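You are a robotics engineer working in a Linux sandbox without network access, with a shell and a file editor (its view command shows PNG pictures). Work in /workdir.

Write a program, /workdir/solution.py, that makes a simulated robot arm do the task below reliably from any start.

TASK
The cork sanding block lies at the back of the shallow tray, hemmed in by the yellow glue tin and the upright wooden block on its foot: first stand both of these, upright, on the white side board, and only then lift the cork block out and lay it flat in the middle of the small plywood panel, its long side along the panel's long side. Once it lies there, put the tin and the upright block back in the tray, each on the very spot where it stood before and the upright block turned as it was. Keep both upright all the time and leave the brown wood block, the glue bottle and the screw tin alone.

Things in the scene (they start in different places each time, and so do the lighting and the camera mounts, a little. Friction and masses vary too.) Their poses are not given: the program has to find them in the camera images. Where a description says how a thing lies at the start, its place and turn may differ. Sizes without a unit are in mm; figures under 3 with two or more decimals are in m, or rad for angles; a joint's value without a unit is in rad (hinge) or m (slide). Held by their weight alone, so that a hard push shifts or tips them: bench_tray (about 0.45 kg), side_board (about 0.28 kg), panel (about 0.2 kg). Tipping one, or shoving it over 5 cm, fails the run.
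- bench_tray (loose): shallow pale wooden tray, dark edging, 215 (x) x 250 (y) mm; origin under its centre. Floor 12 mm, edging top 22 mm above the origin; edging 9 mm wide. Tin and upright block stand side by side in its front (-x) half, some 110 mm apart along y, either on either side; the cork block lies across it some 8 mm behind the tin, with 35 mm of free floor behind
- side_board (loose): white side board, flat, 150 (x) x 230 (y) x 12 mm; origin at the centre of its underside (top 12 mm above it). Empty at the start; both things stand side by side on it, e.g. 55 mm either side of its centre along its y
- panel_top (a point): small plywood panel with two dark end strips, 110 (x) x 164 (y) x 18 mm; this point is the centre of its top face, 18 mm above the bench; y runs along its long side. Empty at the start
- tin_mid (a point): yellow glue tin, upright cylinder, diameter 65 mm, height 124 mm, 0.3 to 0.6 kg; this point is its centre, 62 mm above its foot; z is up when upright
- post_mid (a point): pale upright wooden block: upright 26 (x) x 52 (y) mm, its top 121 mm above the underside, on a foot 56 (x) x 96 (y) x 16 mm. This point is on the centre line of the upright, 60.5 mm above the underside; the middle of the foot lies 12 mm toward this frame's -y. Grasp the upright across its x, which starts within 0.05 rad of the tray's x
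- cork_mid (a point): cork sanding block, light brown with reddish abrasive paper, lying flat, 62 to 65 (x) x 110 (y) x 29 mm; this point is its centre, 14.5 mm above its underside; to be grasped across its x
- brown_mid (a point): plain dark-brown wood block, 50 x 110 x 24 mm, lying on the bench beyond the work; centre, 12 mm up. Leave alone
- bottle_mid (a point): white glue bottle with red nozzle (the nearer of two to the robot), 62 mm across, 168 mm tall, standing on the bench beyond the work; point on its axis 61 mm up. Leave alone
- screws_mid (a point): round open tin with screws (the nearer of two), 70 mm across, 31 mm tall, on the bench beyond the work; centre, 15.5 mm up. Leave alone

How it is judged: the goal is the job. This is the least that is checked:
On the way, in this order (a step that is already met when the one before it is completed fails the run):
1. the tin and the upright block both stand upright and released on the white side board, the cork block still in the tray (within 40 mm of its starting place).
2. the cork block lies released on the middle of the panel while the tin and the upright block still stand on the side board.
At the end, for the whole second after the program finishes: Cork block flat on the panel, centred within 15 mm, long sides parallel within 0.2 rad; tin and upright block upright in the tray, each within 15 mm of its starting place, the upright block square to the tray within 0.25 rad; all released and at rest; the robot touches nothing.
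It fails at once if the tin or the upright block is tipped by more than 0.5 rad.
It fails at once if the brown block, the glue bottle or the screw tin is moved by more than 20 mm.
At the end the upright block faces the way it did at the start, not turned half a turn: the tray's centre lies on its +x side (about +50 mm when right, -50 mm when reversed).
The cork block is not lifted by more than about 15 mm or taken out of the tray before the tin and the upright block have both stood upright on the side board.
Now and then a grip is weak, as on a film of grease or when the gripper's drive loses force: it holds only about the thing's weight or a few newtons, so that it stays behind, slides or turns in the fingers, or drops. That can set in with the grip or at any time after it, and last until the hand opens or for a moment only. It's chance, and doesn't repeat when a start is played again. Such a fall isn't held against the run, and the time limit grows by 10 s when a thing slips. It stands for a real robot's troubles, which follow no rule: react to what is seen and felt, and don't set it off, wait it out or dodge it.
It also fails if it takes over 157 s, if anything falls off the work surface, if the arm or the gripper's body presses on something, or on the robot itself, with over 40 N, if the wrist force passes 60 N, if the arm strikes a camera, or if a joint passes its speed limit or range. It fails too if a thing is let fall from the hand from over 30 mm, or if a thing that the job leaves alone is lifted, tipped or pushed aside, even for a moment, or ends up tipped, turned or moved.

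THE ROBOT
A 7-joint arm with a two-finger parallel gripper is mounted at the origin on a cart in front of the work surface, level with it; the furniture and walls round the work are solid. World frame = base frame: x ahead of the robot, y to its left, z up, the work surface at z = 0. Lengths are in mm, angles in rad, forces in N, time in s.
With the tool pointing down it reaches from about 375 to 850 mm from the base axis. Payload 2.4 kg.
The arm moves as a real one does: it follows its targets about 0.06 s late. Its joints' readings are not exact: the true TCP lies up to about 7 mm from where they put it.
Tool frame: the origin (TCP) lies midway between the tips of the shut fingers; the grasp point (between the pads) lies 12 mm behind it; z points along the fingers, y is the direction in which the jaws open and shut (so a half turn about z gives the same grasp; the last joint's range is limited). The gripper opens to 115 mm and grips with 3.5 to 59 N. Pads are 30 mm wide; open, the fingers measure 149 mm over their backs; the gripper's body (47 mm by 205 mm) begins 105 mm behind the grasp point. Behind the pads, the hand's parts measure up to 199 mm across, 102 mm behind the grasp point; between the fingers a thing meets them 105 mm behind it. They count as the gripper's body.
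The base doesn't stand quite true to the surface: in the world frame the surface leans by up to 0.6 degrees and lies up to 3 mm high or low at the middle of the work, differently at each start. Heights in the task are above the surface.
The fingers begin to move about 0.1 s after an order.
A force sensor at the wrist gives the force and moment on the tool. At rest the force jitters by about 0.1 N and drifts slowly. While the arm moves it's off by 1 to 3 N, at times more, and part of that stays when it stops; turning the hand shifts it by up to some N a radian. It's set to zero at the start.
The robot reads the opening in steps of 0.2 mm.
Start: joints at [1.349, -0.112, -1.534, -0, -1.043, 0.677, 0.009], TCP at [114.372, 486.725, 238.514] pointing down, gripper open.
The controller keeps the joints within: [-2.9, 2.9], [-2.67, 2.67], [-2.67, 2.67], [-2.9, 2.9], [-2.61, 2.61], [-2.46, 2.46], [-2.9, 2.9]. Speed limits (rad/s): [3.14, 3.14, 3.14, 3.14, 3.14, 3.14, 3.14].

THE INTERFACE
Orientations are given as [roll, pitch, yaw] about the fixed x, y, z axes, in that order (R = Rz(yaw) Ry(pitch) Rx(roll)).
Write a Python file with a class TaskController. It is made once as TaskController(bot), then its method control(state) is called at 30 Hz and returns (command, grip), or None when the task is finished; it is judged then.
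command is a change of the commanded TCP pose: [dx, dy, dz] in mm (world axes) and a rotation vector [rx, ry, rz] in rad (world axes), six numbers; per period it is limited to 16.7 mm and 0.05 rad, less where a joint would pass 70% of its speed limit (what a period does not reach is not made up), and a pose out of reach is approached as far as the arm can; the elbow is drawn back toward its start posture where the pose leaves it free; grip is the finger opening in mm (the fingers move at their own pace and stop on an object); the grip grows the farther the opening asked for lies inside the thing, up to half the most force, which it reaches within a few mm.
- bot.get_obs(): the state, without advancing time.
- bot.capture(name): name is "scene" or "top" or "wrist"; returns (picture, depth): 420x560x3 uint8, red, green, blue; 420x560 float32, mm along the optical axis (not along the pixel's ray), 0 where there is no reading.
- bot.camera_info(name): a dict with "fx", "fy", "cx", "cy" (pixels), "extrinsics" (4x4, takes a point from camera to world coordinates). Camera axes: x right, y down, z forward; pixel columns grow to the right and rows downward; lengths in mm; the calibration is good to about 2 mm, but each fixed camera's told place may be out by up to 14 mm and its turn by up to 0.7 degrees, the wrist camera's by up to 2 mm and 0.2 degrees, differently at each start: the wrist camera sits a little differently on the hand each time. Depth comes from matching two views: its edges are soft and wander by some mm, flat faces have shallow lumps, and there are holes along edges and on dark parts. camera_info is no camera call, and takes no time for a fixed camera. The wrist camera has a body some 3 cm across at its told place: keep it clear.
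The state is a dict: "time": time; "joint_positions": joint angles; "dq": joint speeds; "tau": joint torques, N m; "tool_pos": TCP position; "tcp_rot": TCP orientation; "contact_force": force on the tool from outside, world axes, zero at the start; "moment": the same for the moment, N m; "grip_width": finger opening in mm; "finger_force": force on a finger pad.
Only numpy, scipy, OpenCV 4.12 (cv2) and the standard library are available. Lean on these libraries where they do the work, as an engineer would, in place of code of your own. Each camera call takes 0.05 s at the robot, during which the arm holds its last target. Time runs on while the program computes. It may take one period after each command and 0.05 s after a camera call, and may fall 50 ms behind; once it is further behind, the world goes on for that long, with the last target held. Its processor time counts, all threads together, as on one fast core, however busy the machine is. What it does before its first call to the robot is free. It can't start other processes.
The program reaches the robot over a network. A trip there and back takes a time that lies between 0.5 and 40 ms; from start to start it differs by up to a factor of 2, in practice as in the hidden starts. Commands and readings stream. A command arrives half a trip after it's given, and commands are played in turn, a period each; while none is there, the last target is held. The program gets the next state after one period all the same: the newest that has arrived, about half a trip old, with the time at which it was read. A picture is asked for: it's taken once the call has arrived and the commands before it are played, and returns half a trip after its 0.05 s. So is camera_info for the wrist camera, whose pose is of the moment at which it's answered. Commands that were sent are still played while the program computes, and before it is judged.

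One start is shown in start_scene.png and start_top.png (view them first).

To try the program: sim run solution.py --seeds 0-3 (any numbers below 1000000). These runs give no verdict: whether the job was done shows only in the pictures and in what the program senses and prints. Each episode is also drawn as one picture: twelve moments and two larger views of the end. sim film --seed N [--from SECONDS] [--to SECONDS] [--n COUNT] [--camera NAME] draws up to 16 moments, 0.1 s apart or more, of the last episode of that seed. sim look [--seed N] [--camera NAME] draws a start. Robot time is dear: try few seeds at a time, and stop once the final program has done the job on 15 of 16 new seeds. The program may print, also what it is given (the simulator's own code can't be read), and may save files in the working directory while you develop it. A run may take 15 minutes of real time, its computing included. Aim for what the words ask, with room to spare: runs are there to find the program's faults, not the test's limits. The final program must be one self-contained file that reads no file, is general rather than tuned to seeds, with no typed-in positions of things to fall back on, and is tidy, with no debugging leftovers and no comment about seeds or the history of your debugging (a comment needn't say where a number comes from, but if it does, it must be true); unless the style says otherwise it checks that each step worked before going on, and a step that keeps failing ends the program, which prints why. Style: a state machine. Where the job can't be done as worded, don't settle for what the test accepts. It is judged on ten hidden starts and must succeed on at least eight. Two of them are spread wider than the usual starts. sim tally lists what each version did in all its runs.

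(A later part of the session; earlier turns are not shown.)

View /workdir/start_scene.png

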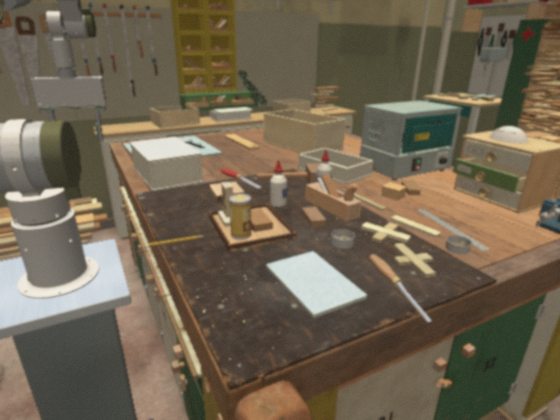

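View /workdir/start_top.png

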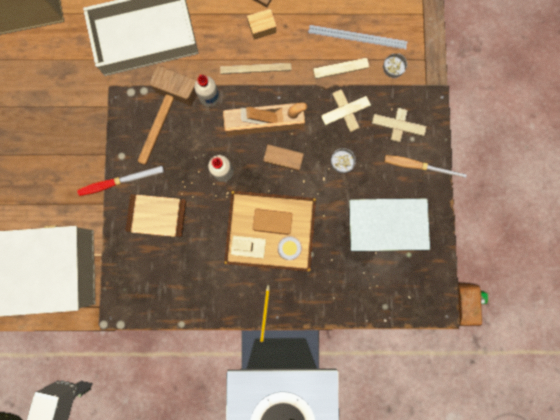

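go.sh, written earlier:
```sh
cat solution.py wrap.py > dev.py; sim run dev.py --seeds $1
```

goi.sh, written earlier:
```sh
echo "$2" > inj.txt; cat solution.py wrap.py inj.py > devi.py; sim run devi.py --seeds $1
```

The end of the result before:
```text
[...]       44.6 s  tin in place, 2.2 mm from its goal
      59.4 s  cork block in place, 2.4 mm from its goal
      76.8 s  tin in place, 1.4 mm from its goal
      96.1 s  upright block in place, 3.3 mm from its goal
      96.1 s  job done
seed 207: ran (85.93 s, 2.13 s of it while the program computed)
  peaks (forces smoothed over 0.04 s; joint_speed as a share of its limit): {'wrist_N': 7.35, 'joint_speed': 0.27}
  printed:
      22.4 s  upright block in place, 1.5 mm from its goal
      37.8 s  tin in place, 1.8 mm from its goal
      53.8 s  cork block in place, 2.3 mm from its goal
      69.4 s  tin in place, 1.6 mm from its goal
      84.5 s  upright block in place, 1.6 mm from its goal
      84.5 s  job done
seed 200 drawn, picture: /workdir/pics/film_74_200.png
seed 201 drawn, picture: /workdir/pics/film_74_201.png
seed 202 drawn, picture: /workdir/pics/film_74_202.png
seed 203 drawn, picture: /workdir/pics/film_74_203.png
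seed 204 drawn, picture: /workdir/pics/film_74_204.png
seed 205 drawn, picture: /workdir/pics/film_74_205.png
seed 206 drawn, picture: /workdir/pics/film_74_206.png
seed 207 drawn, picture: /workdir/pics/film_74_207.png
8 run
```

```bash
cd /workdir; sim film --seed 200 --from 44 --to 54 --n 16 --camera wrist; sim run solution.py --seeds 208-215
```

```text
picture: /workdir/pics/part_2_200.png
seed 208: ran (86.11 s, 2.14 s of it while the program computed)
  peaks (forces smoothed over 0.04 s; joint_speed as a share of its limit): {'wrist_N': 6.77, 'joint_speed': 0.34}
  printed:
      20.9 s  tin in place, 0.4 mm from its goal
      36.7 s  upright block in place, 0.2 mm from its goal
      53.7 s  cork block in place, 3.6 mm from its goal
      69.0 s  upright block in place, 1.3 mm from its goal
      84.7 s  tin in place, 1.6 mm from its goal
      84.7 s  job done
seed 209: ran (84.59 s, 2.13 s of it while the program computed)
  peaks (forces smoothed over 0.04 s; joint_speed as a share of its limit): {'wrist_N': 7.76, 'joint_speed': 0.3}
  printed:
      22.1 s  tin in place, 1.0 mm from its goal
      36.6 s  upright block in place, 1.0 mm from its goal
      52.0 s  cork block in place, 0.4 mm from its goal
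      68.8 s  upright block in place, 1.6 mm from its goal
      83.2 s  tin in place, 0.9 mm from its goal
      83.2 s  job done
seed 210: ran (97.72 s, 2.21 s of it while the program computed)
  peaks (forces smoothed over 0.04 s; joint_speed as a share of its limit): {'wrist_N': 8.27, 'joint_speed': 0.29}
  printed:
      24.7 s  upright block in place, 2.1 mm from its goal
      43.4 s  tin in place, 3.6 mm from its goal
      59.3 s  cork block in place, 1.5 mm from its goal
      77.7 s  tin in place, 1.6 mm from its goal
      96.3 s  upright block in place, 0.6 mm from its goal
      96.3 s  job done
seed 211: ran (87.22 s, 2.12 s of it while the program computed)
  peaks (forces smoothed over 0.04 s; joint_speed as a share of its limit): {'wrist_N': 6.34, 'joint_speed': 0.26}
  printed:
      22.2 s  tin in place, 1.2 mm from its goal
      37.1 s  upright block in place, 0.4 mm from its goal
      56.4 s  cork block in place, 3.0 mm from its goal
      71.1 s  upright block in place, 2.6 mm from its goal
      85.8 s  tin in place, 2.7 mm from its goal
      85.8 s  job done
seed 212: ran (91.77 s, 2.07 s of it while the program computed)
  peaks (forces smoothed over 0.04 s; joint_speed as a share of its limit): {'wrist_N': 5.66, 'joint_speed': 0.34}
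  printed:
      21.8 s  tin in place, 2.7 mm from its goal
      39.3 s  upright block in place, 2.8 mm from its goal
      57.6 s  cork block in place, 2.7 mm from its goal
      73.9 s  upright block in place, 3.0 mm from its goal
      90.4 s  tin in place, 3.5 mm from its goal
      90.4 s  job done
seed 213: ran (82.13 s, 2.12 s of it while the program computed)
  peaks (forces smoothed over 0.04 s; joint_speed as a share of its limit): {'wrist_N': 5.66, 'joint_speed': 0.25}
  printed:
      21.3 s  tin in place, 2.5 mm from its goal
      35.6 s  upright block in place, 2.5 mm from its goal
      49.4 s  cork block in place, 1.2 mm from its goal
      65.6 s  upright block in place, 1.0 mm from its goal
      80.8 s  tin in place, 0.2 mm from its goal
      80.8 s  job done
seed 214: ran (86.57 s, 2.01 s of it while the program computed)
  peaks (forces smoothed over 0.04 s; joint_speed as a share of its limit): {'wrist_N': 5.14, 'joint_speed': 0.24}
  printed:
      22.4 s  upright block in place, 1.3 mm from its goal
      36.4 s  tin in place, 0.8 mm from its goal
      53.0 s  cork block in place, 1.1 mm from its goal
      69.6 s  tin in place, 1.7 mm from its goal
      85.1 s  upright block in place, 1.3 mm from its goal
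      85.1 s  job done
seed 215: ran (85.14 s, 2.04 s of it while the program computed)
  peaks (forces smoothed over 0.04 s; joint_speed as a share of its limit): {'wrist_N': 6.84, 'joint_speed': 0.25}
  printed:
      22.0 s  upright block in place, 1.4 mm from its goal
      35.9 s  tin in place, 0.9 mm from its goal
      55.2 s  cork block in place, 2.4 mm from its goal
      69.2 s  tin in place, 0.4 mm from its goal
      83.7 s  upright block in place, 1.7 mm from its goal
      83.7 s  job done
seed 208 drawn, picture: /workdir/pics/film_82_208.png
seed 209 drawn, picture: /workdir/pics/film_82_209.png
seed 210 drawn, picture: /workdir/pics/film_82_210.png
seed 211 drawn, picture: /workdir/pics/film_82_211.png
seed 212 drawn, picture: /workdir/pics/film_82_212.png
seed 213 drawn, picture: /workdir/pics/film_82_213.png
seed 214 drawn, picture: /workdir/pics/film_82_214.png
seed 215 drawn, picture: /workdir/pics/film_82_215.png
8 run
```

```bash
cd /workdir; python3 - <<'E'
import cv2,numpy as np,glob
I=[]
for s in range(200,216):
    a=cv2.imread(glob.glob(f'pics/film_*_{s}.png')[0])[675:];a=np.hstack([cv2.resize(a[:,:600],(400,300)),cv2.resize(a[90:390,690:1130],(440,300))]);cv2.putText(a,str(s),(330,30),0,.9,(255,255,255),2);I.append(a)
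for k in (0,1): cv2.imwrite(f'm{k}.png',np.vstack([np.hstack(I[k*8+i:k*8+i+2]) for i in range(0,8,2)]))
E
sim tally | tail -30
```

View /workdir/m0.png

View /workdir/m1.png

View /workdir/pics/part_2_200.png

```text
version 1, probe.py: 12 runs, on seeds 0-11; peak wrist force 1 N, highest fall 0 mm, largest shift of a thing to be left alone 0 mm
version 2, probe2.py: 2 runs, on seeds 0,3; peak wrist force 2 N, highest fall 0 mm, largest shift of a thing to be left alone 0 mm
version 3, dev.py: 1 runs, on seeds 4; peak wrist force 8 N, highest fall 0 mm, largest shift of a thing to be left alone 2 mm
version 4, dev.py: 4 runs, on seeds 0-3; peak wrist force 7 N, highest fall 0 mm, largest shift of a thing to be left alone 3 mm
version 5, devi.py: 1 runs, on seeds 5; peak wrist force 17 N, highest fall 10 mm, largest shift of a thing to be left alone 2 mm
version 6, probe3.py: 40 runs, on seeds 100-139; peak wrist force 1 N, highest fall 0 mm, largest shift of a thing to be left alone 0 mm
version 7, dev.py: 4 runs, on seeds 100,103,111,124; peak wrist force 10 N, highest fall 0 mm, largest shift of a thing to be left alone 2 mm
version 8, devi.py: 2 runs, on seeds 6,11; peak wrist force 7 N, highest fall 18 mm, largest shift of a thing to be left alone 287 mm
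version 9, solution.py as it stands: 16 runs, on seeds 200-215; peak wrist force 8 N, highest fall 0 mm, largest shift of a thing to be left alone 3 mm
```

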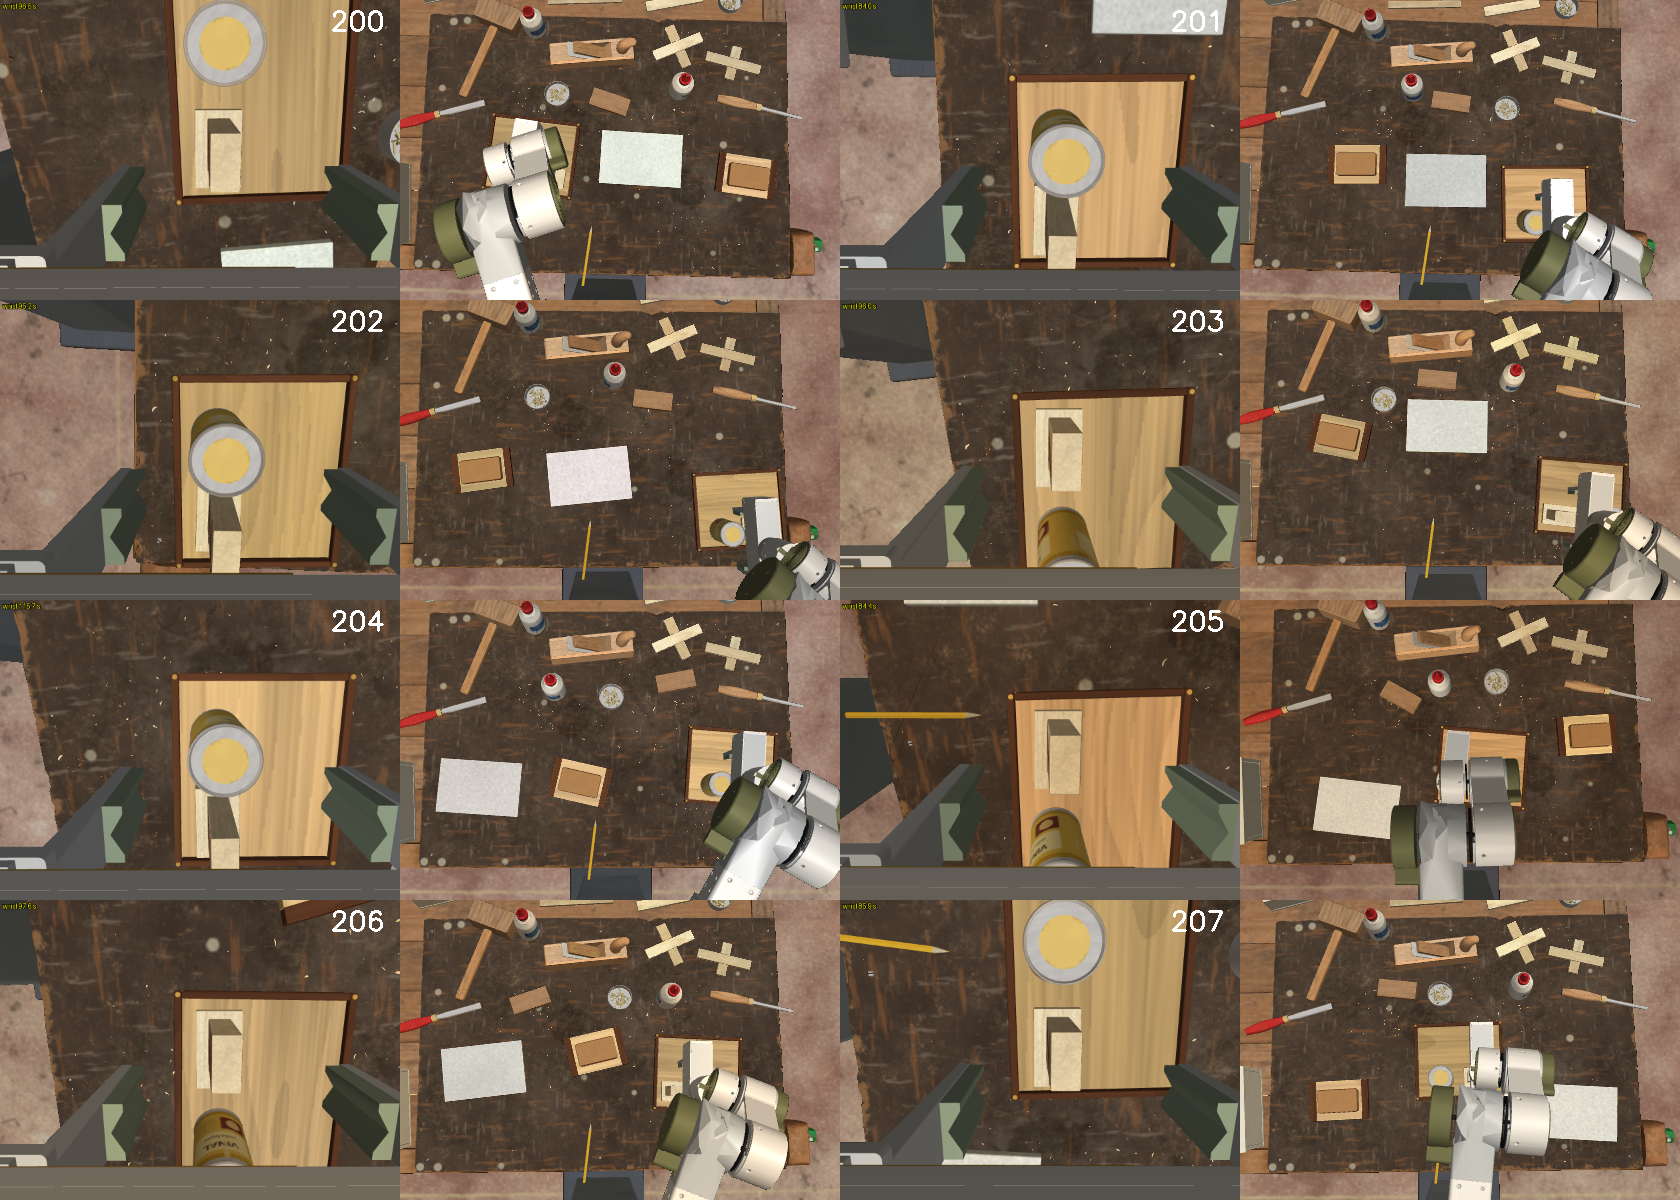

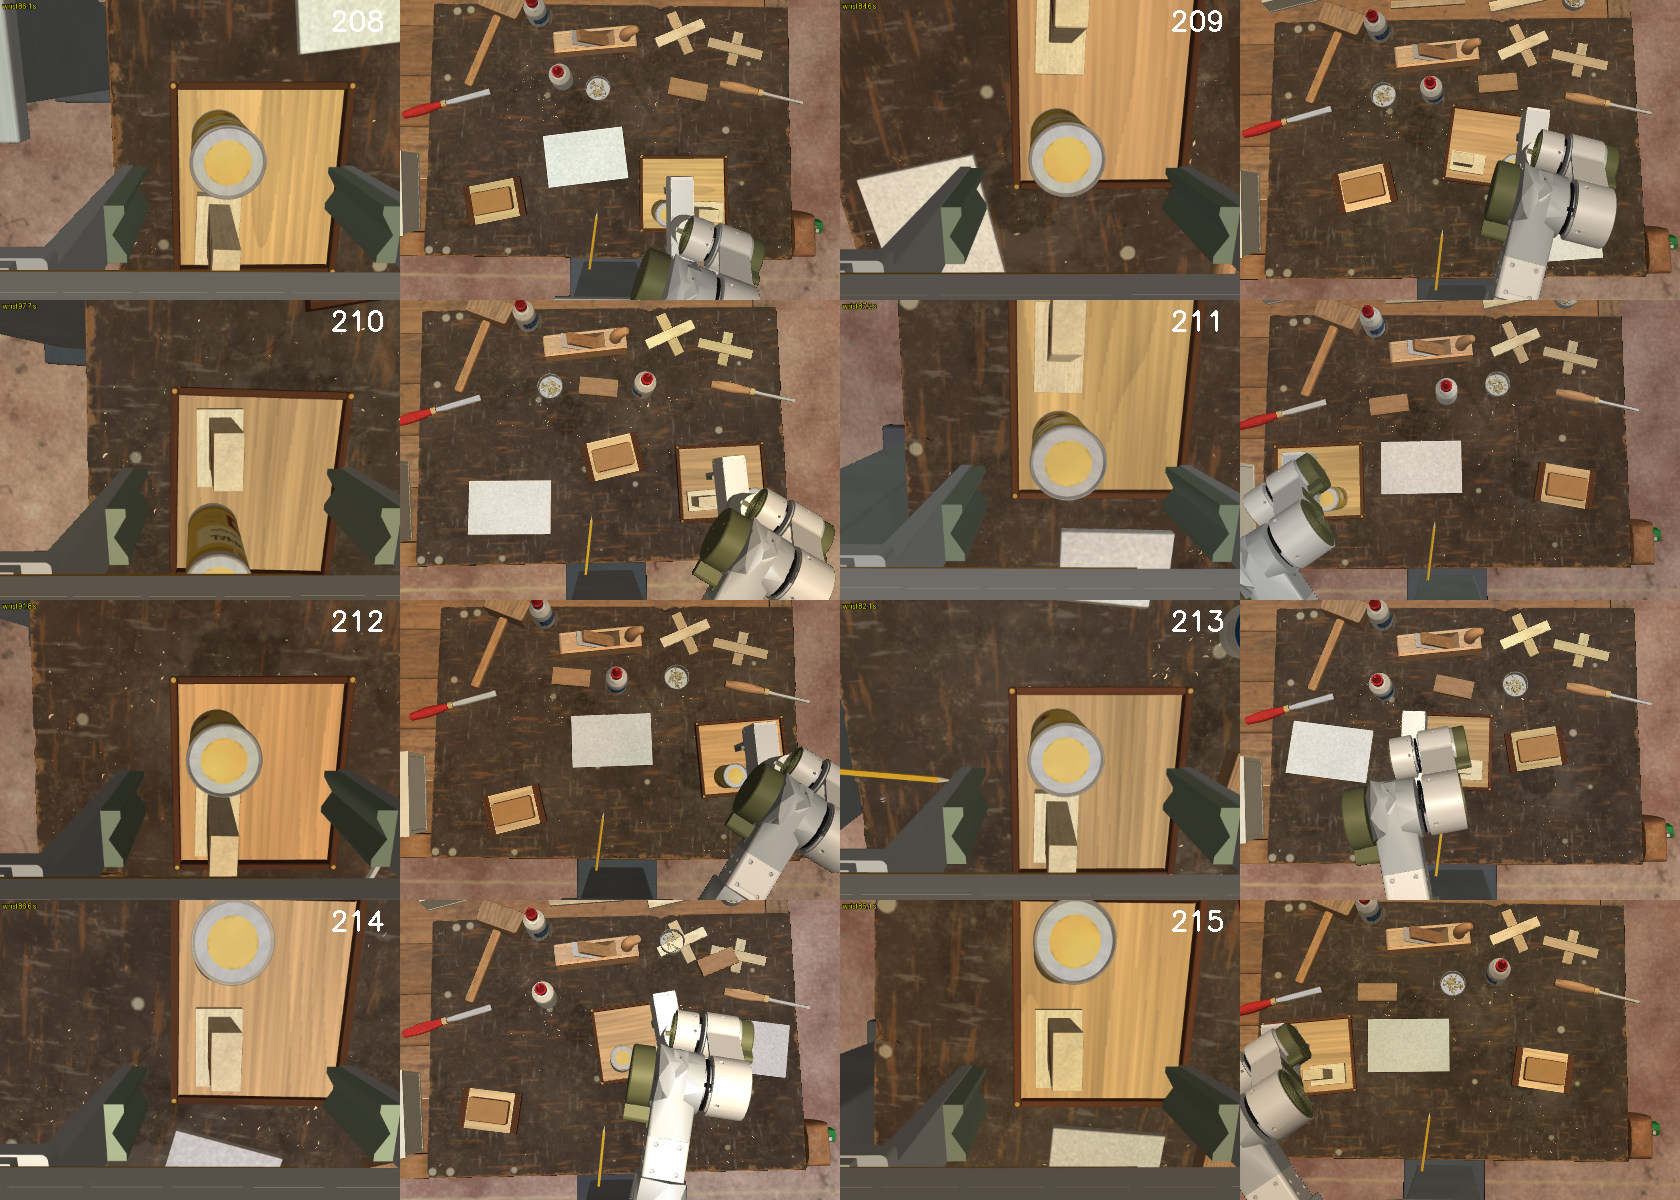

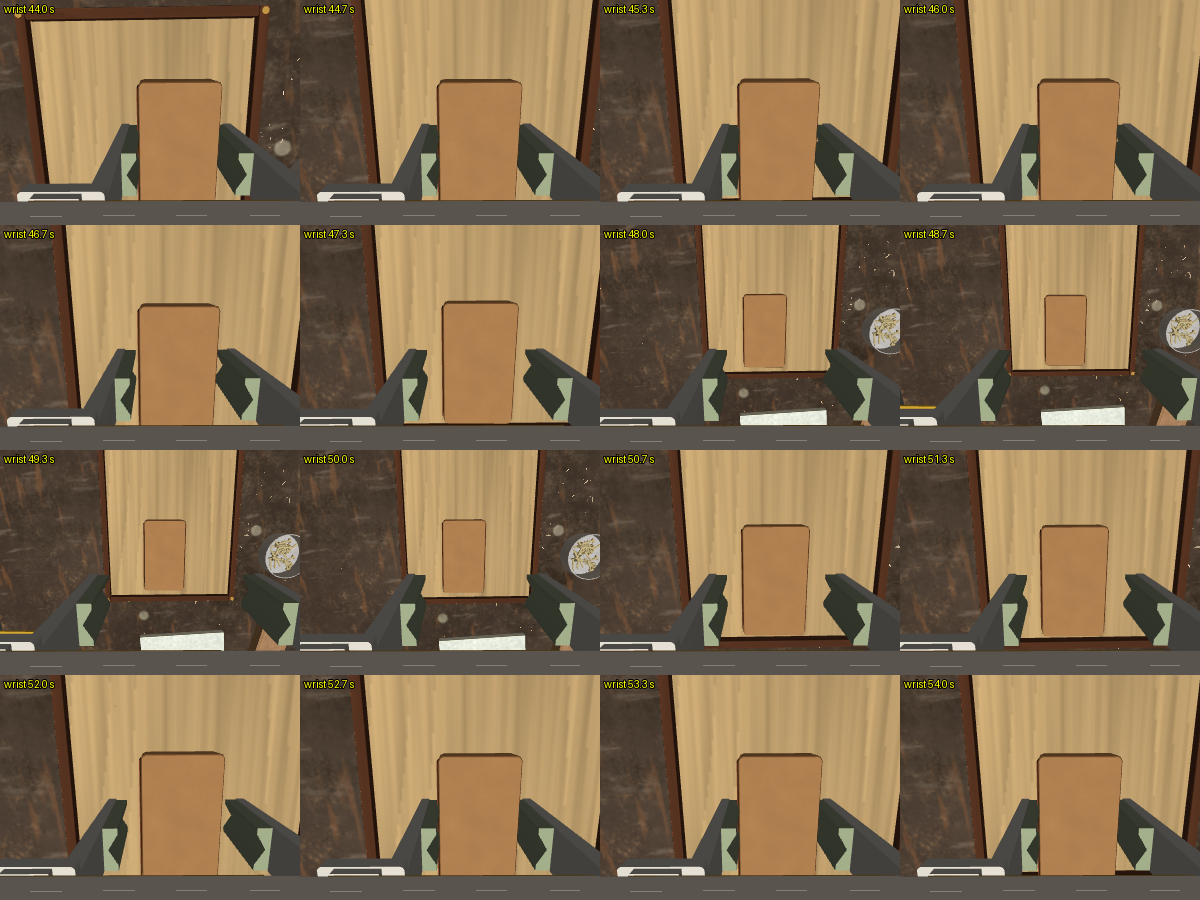

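```bash
cd /workdir; python3 - <<'E'
import cv2,numpy as np,pickle
R=[]
for s,f in ((6,'pics/film_65_6.png'),(11,'pics/film_66_11.png')):
    a=cv2.imread(f)[675:,600:]
    import subprocess;o=subprocess.run(['sim','look','--seed',str(s),'--camera','top'],capture_output=True,text=True).stdout.split()[-1]
    R.append(np.hstack([cv2.resize(cv2.imread(o),(600,450)),a]))
cv2.imwrite('m.png',cv2.resize(np.vstack(R),None,fx=1.4,fy=1.4))
E
```

View /workdir/m.png

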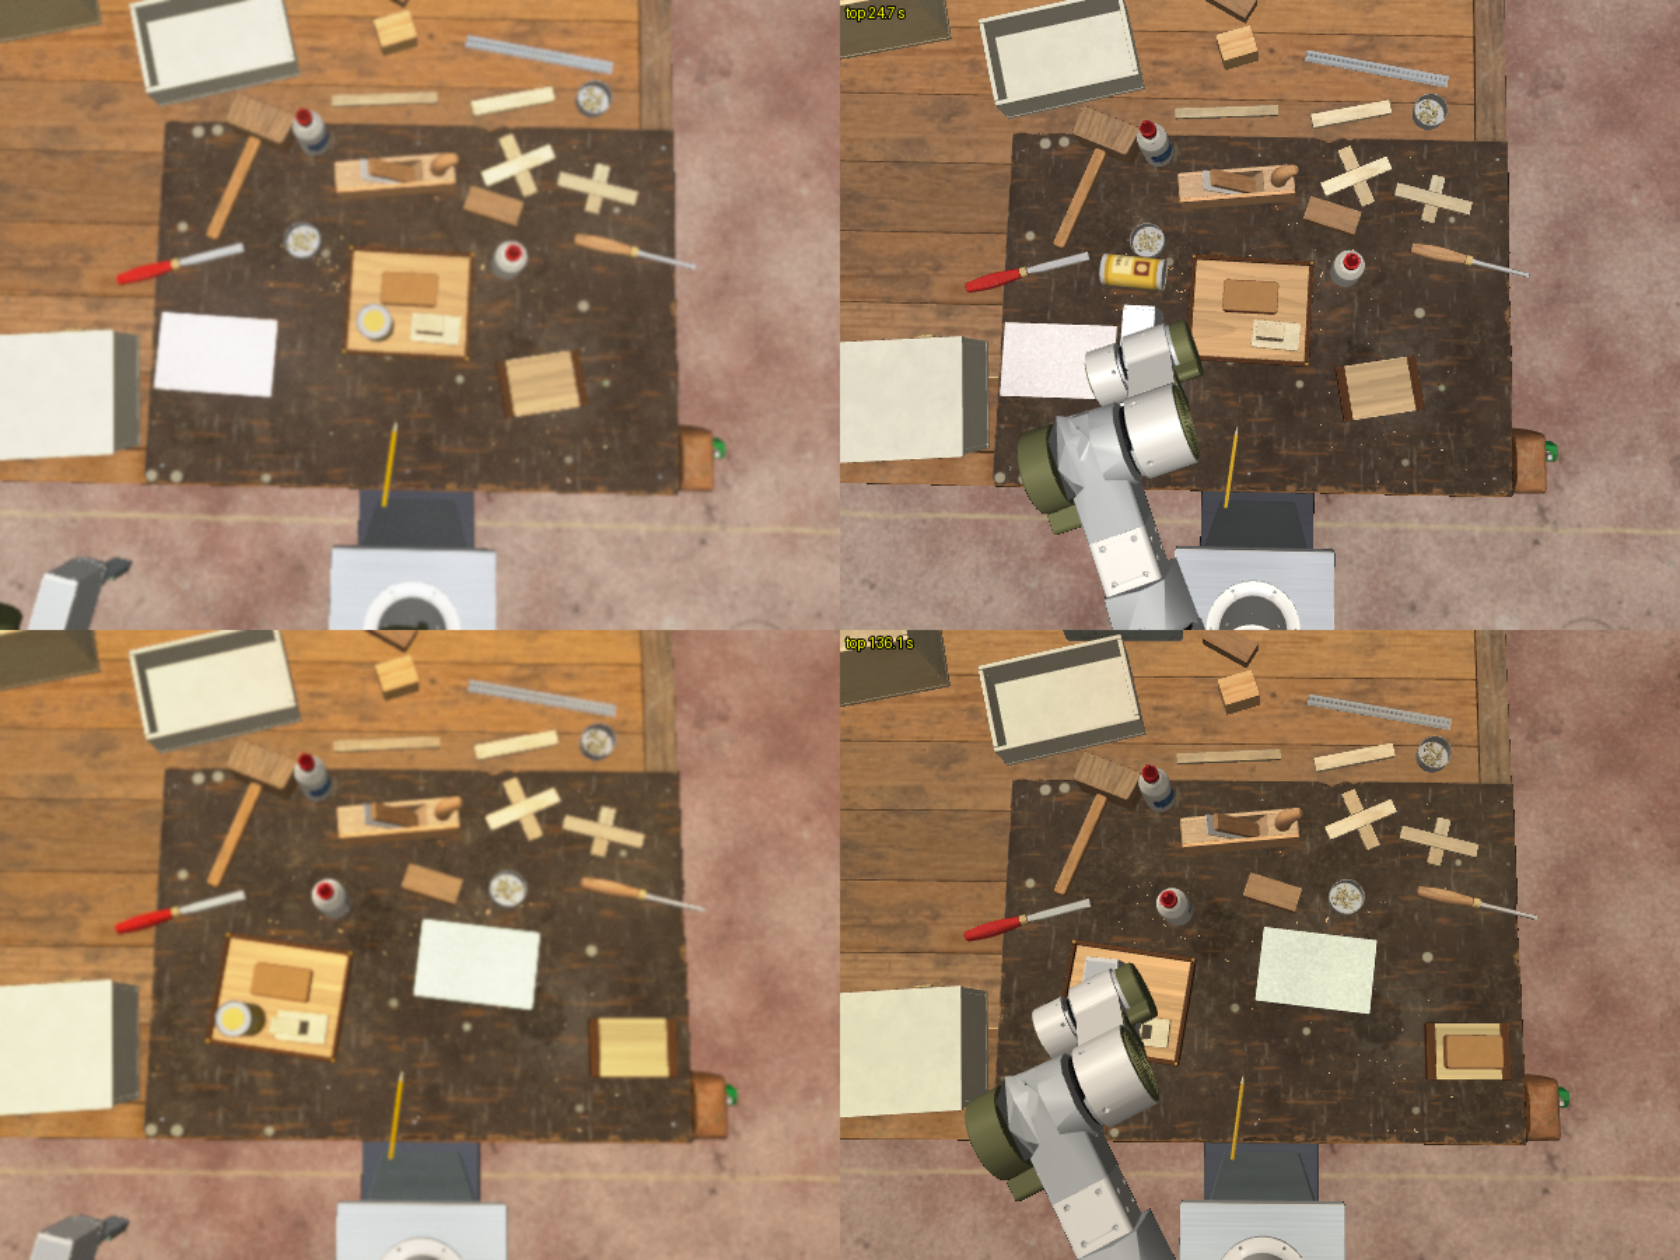

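```bash
cd /workdir; rm -rf data __pycache__ coarse.py dev.py devi.py go.sh goi.sh inj.py inj.txt m*.png w.png off*.py plot.py probe*.py st.py tmp_sol.py v*.py wrap.py; ls; sim tally | tail -1
```

```text
pics
solution.py
start_scene.png
start_top.png
version 9, solution.py as it stands: 16 runs, on seeds 200-215; peak wrist force 8 N, highest fall 0 mm, largest shift of a thing to be left alone 3 mm
```

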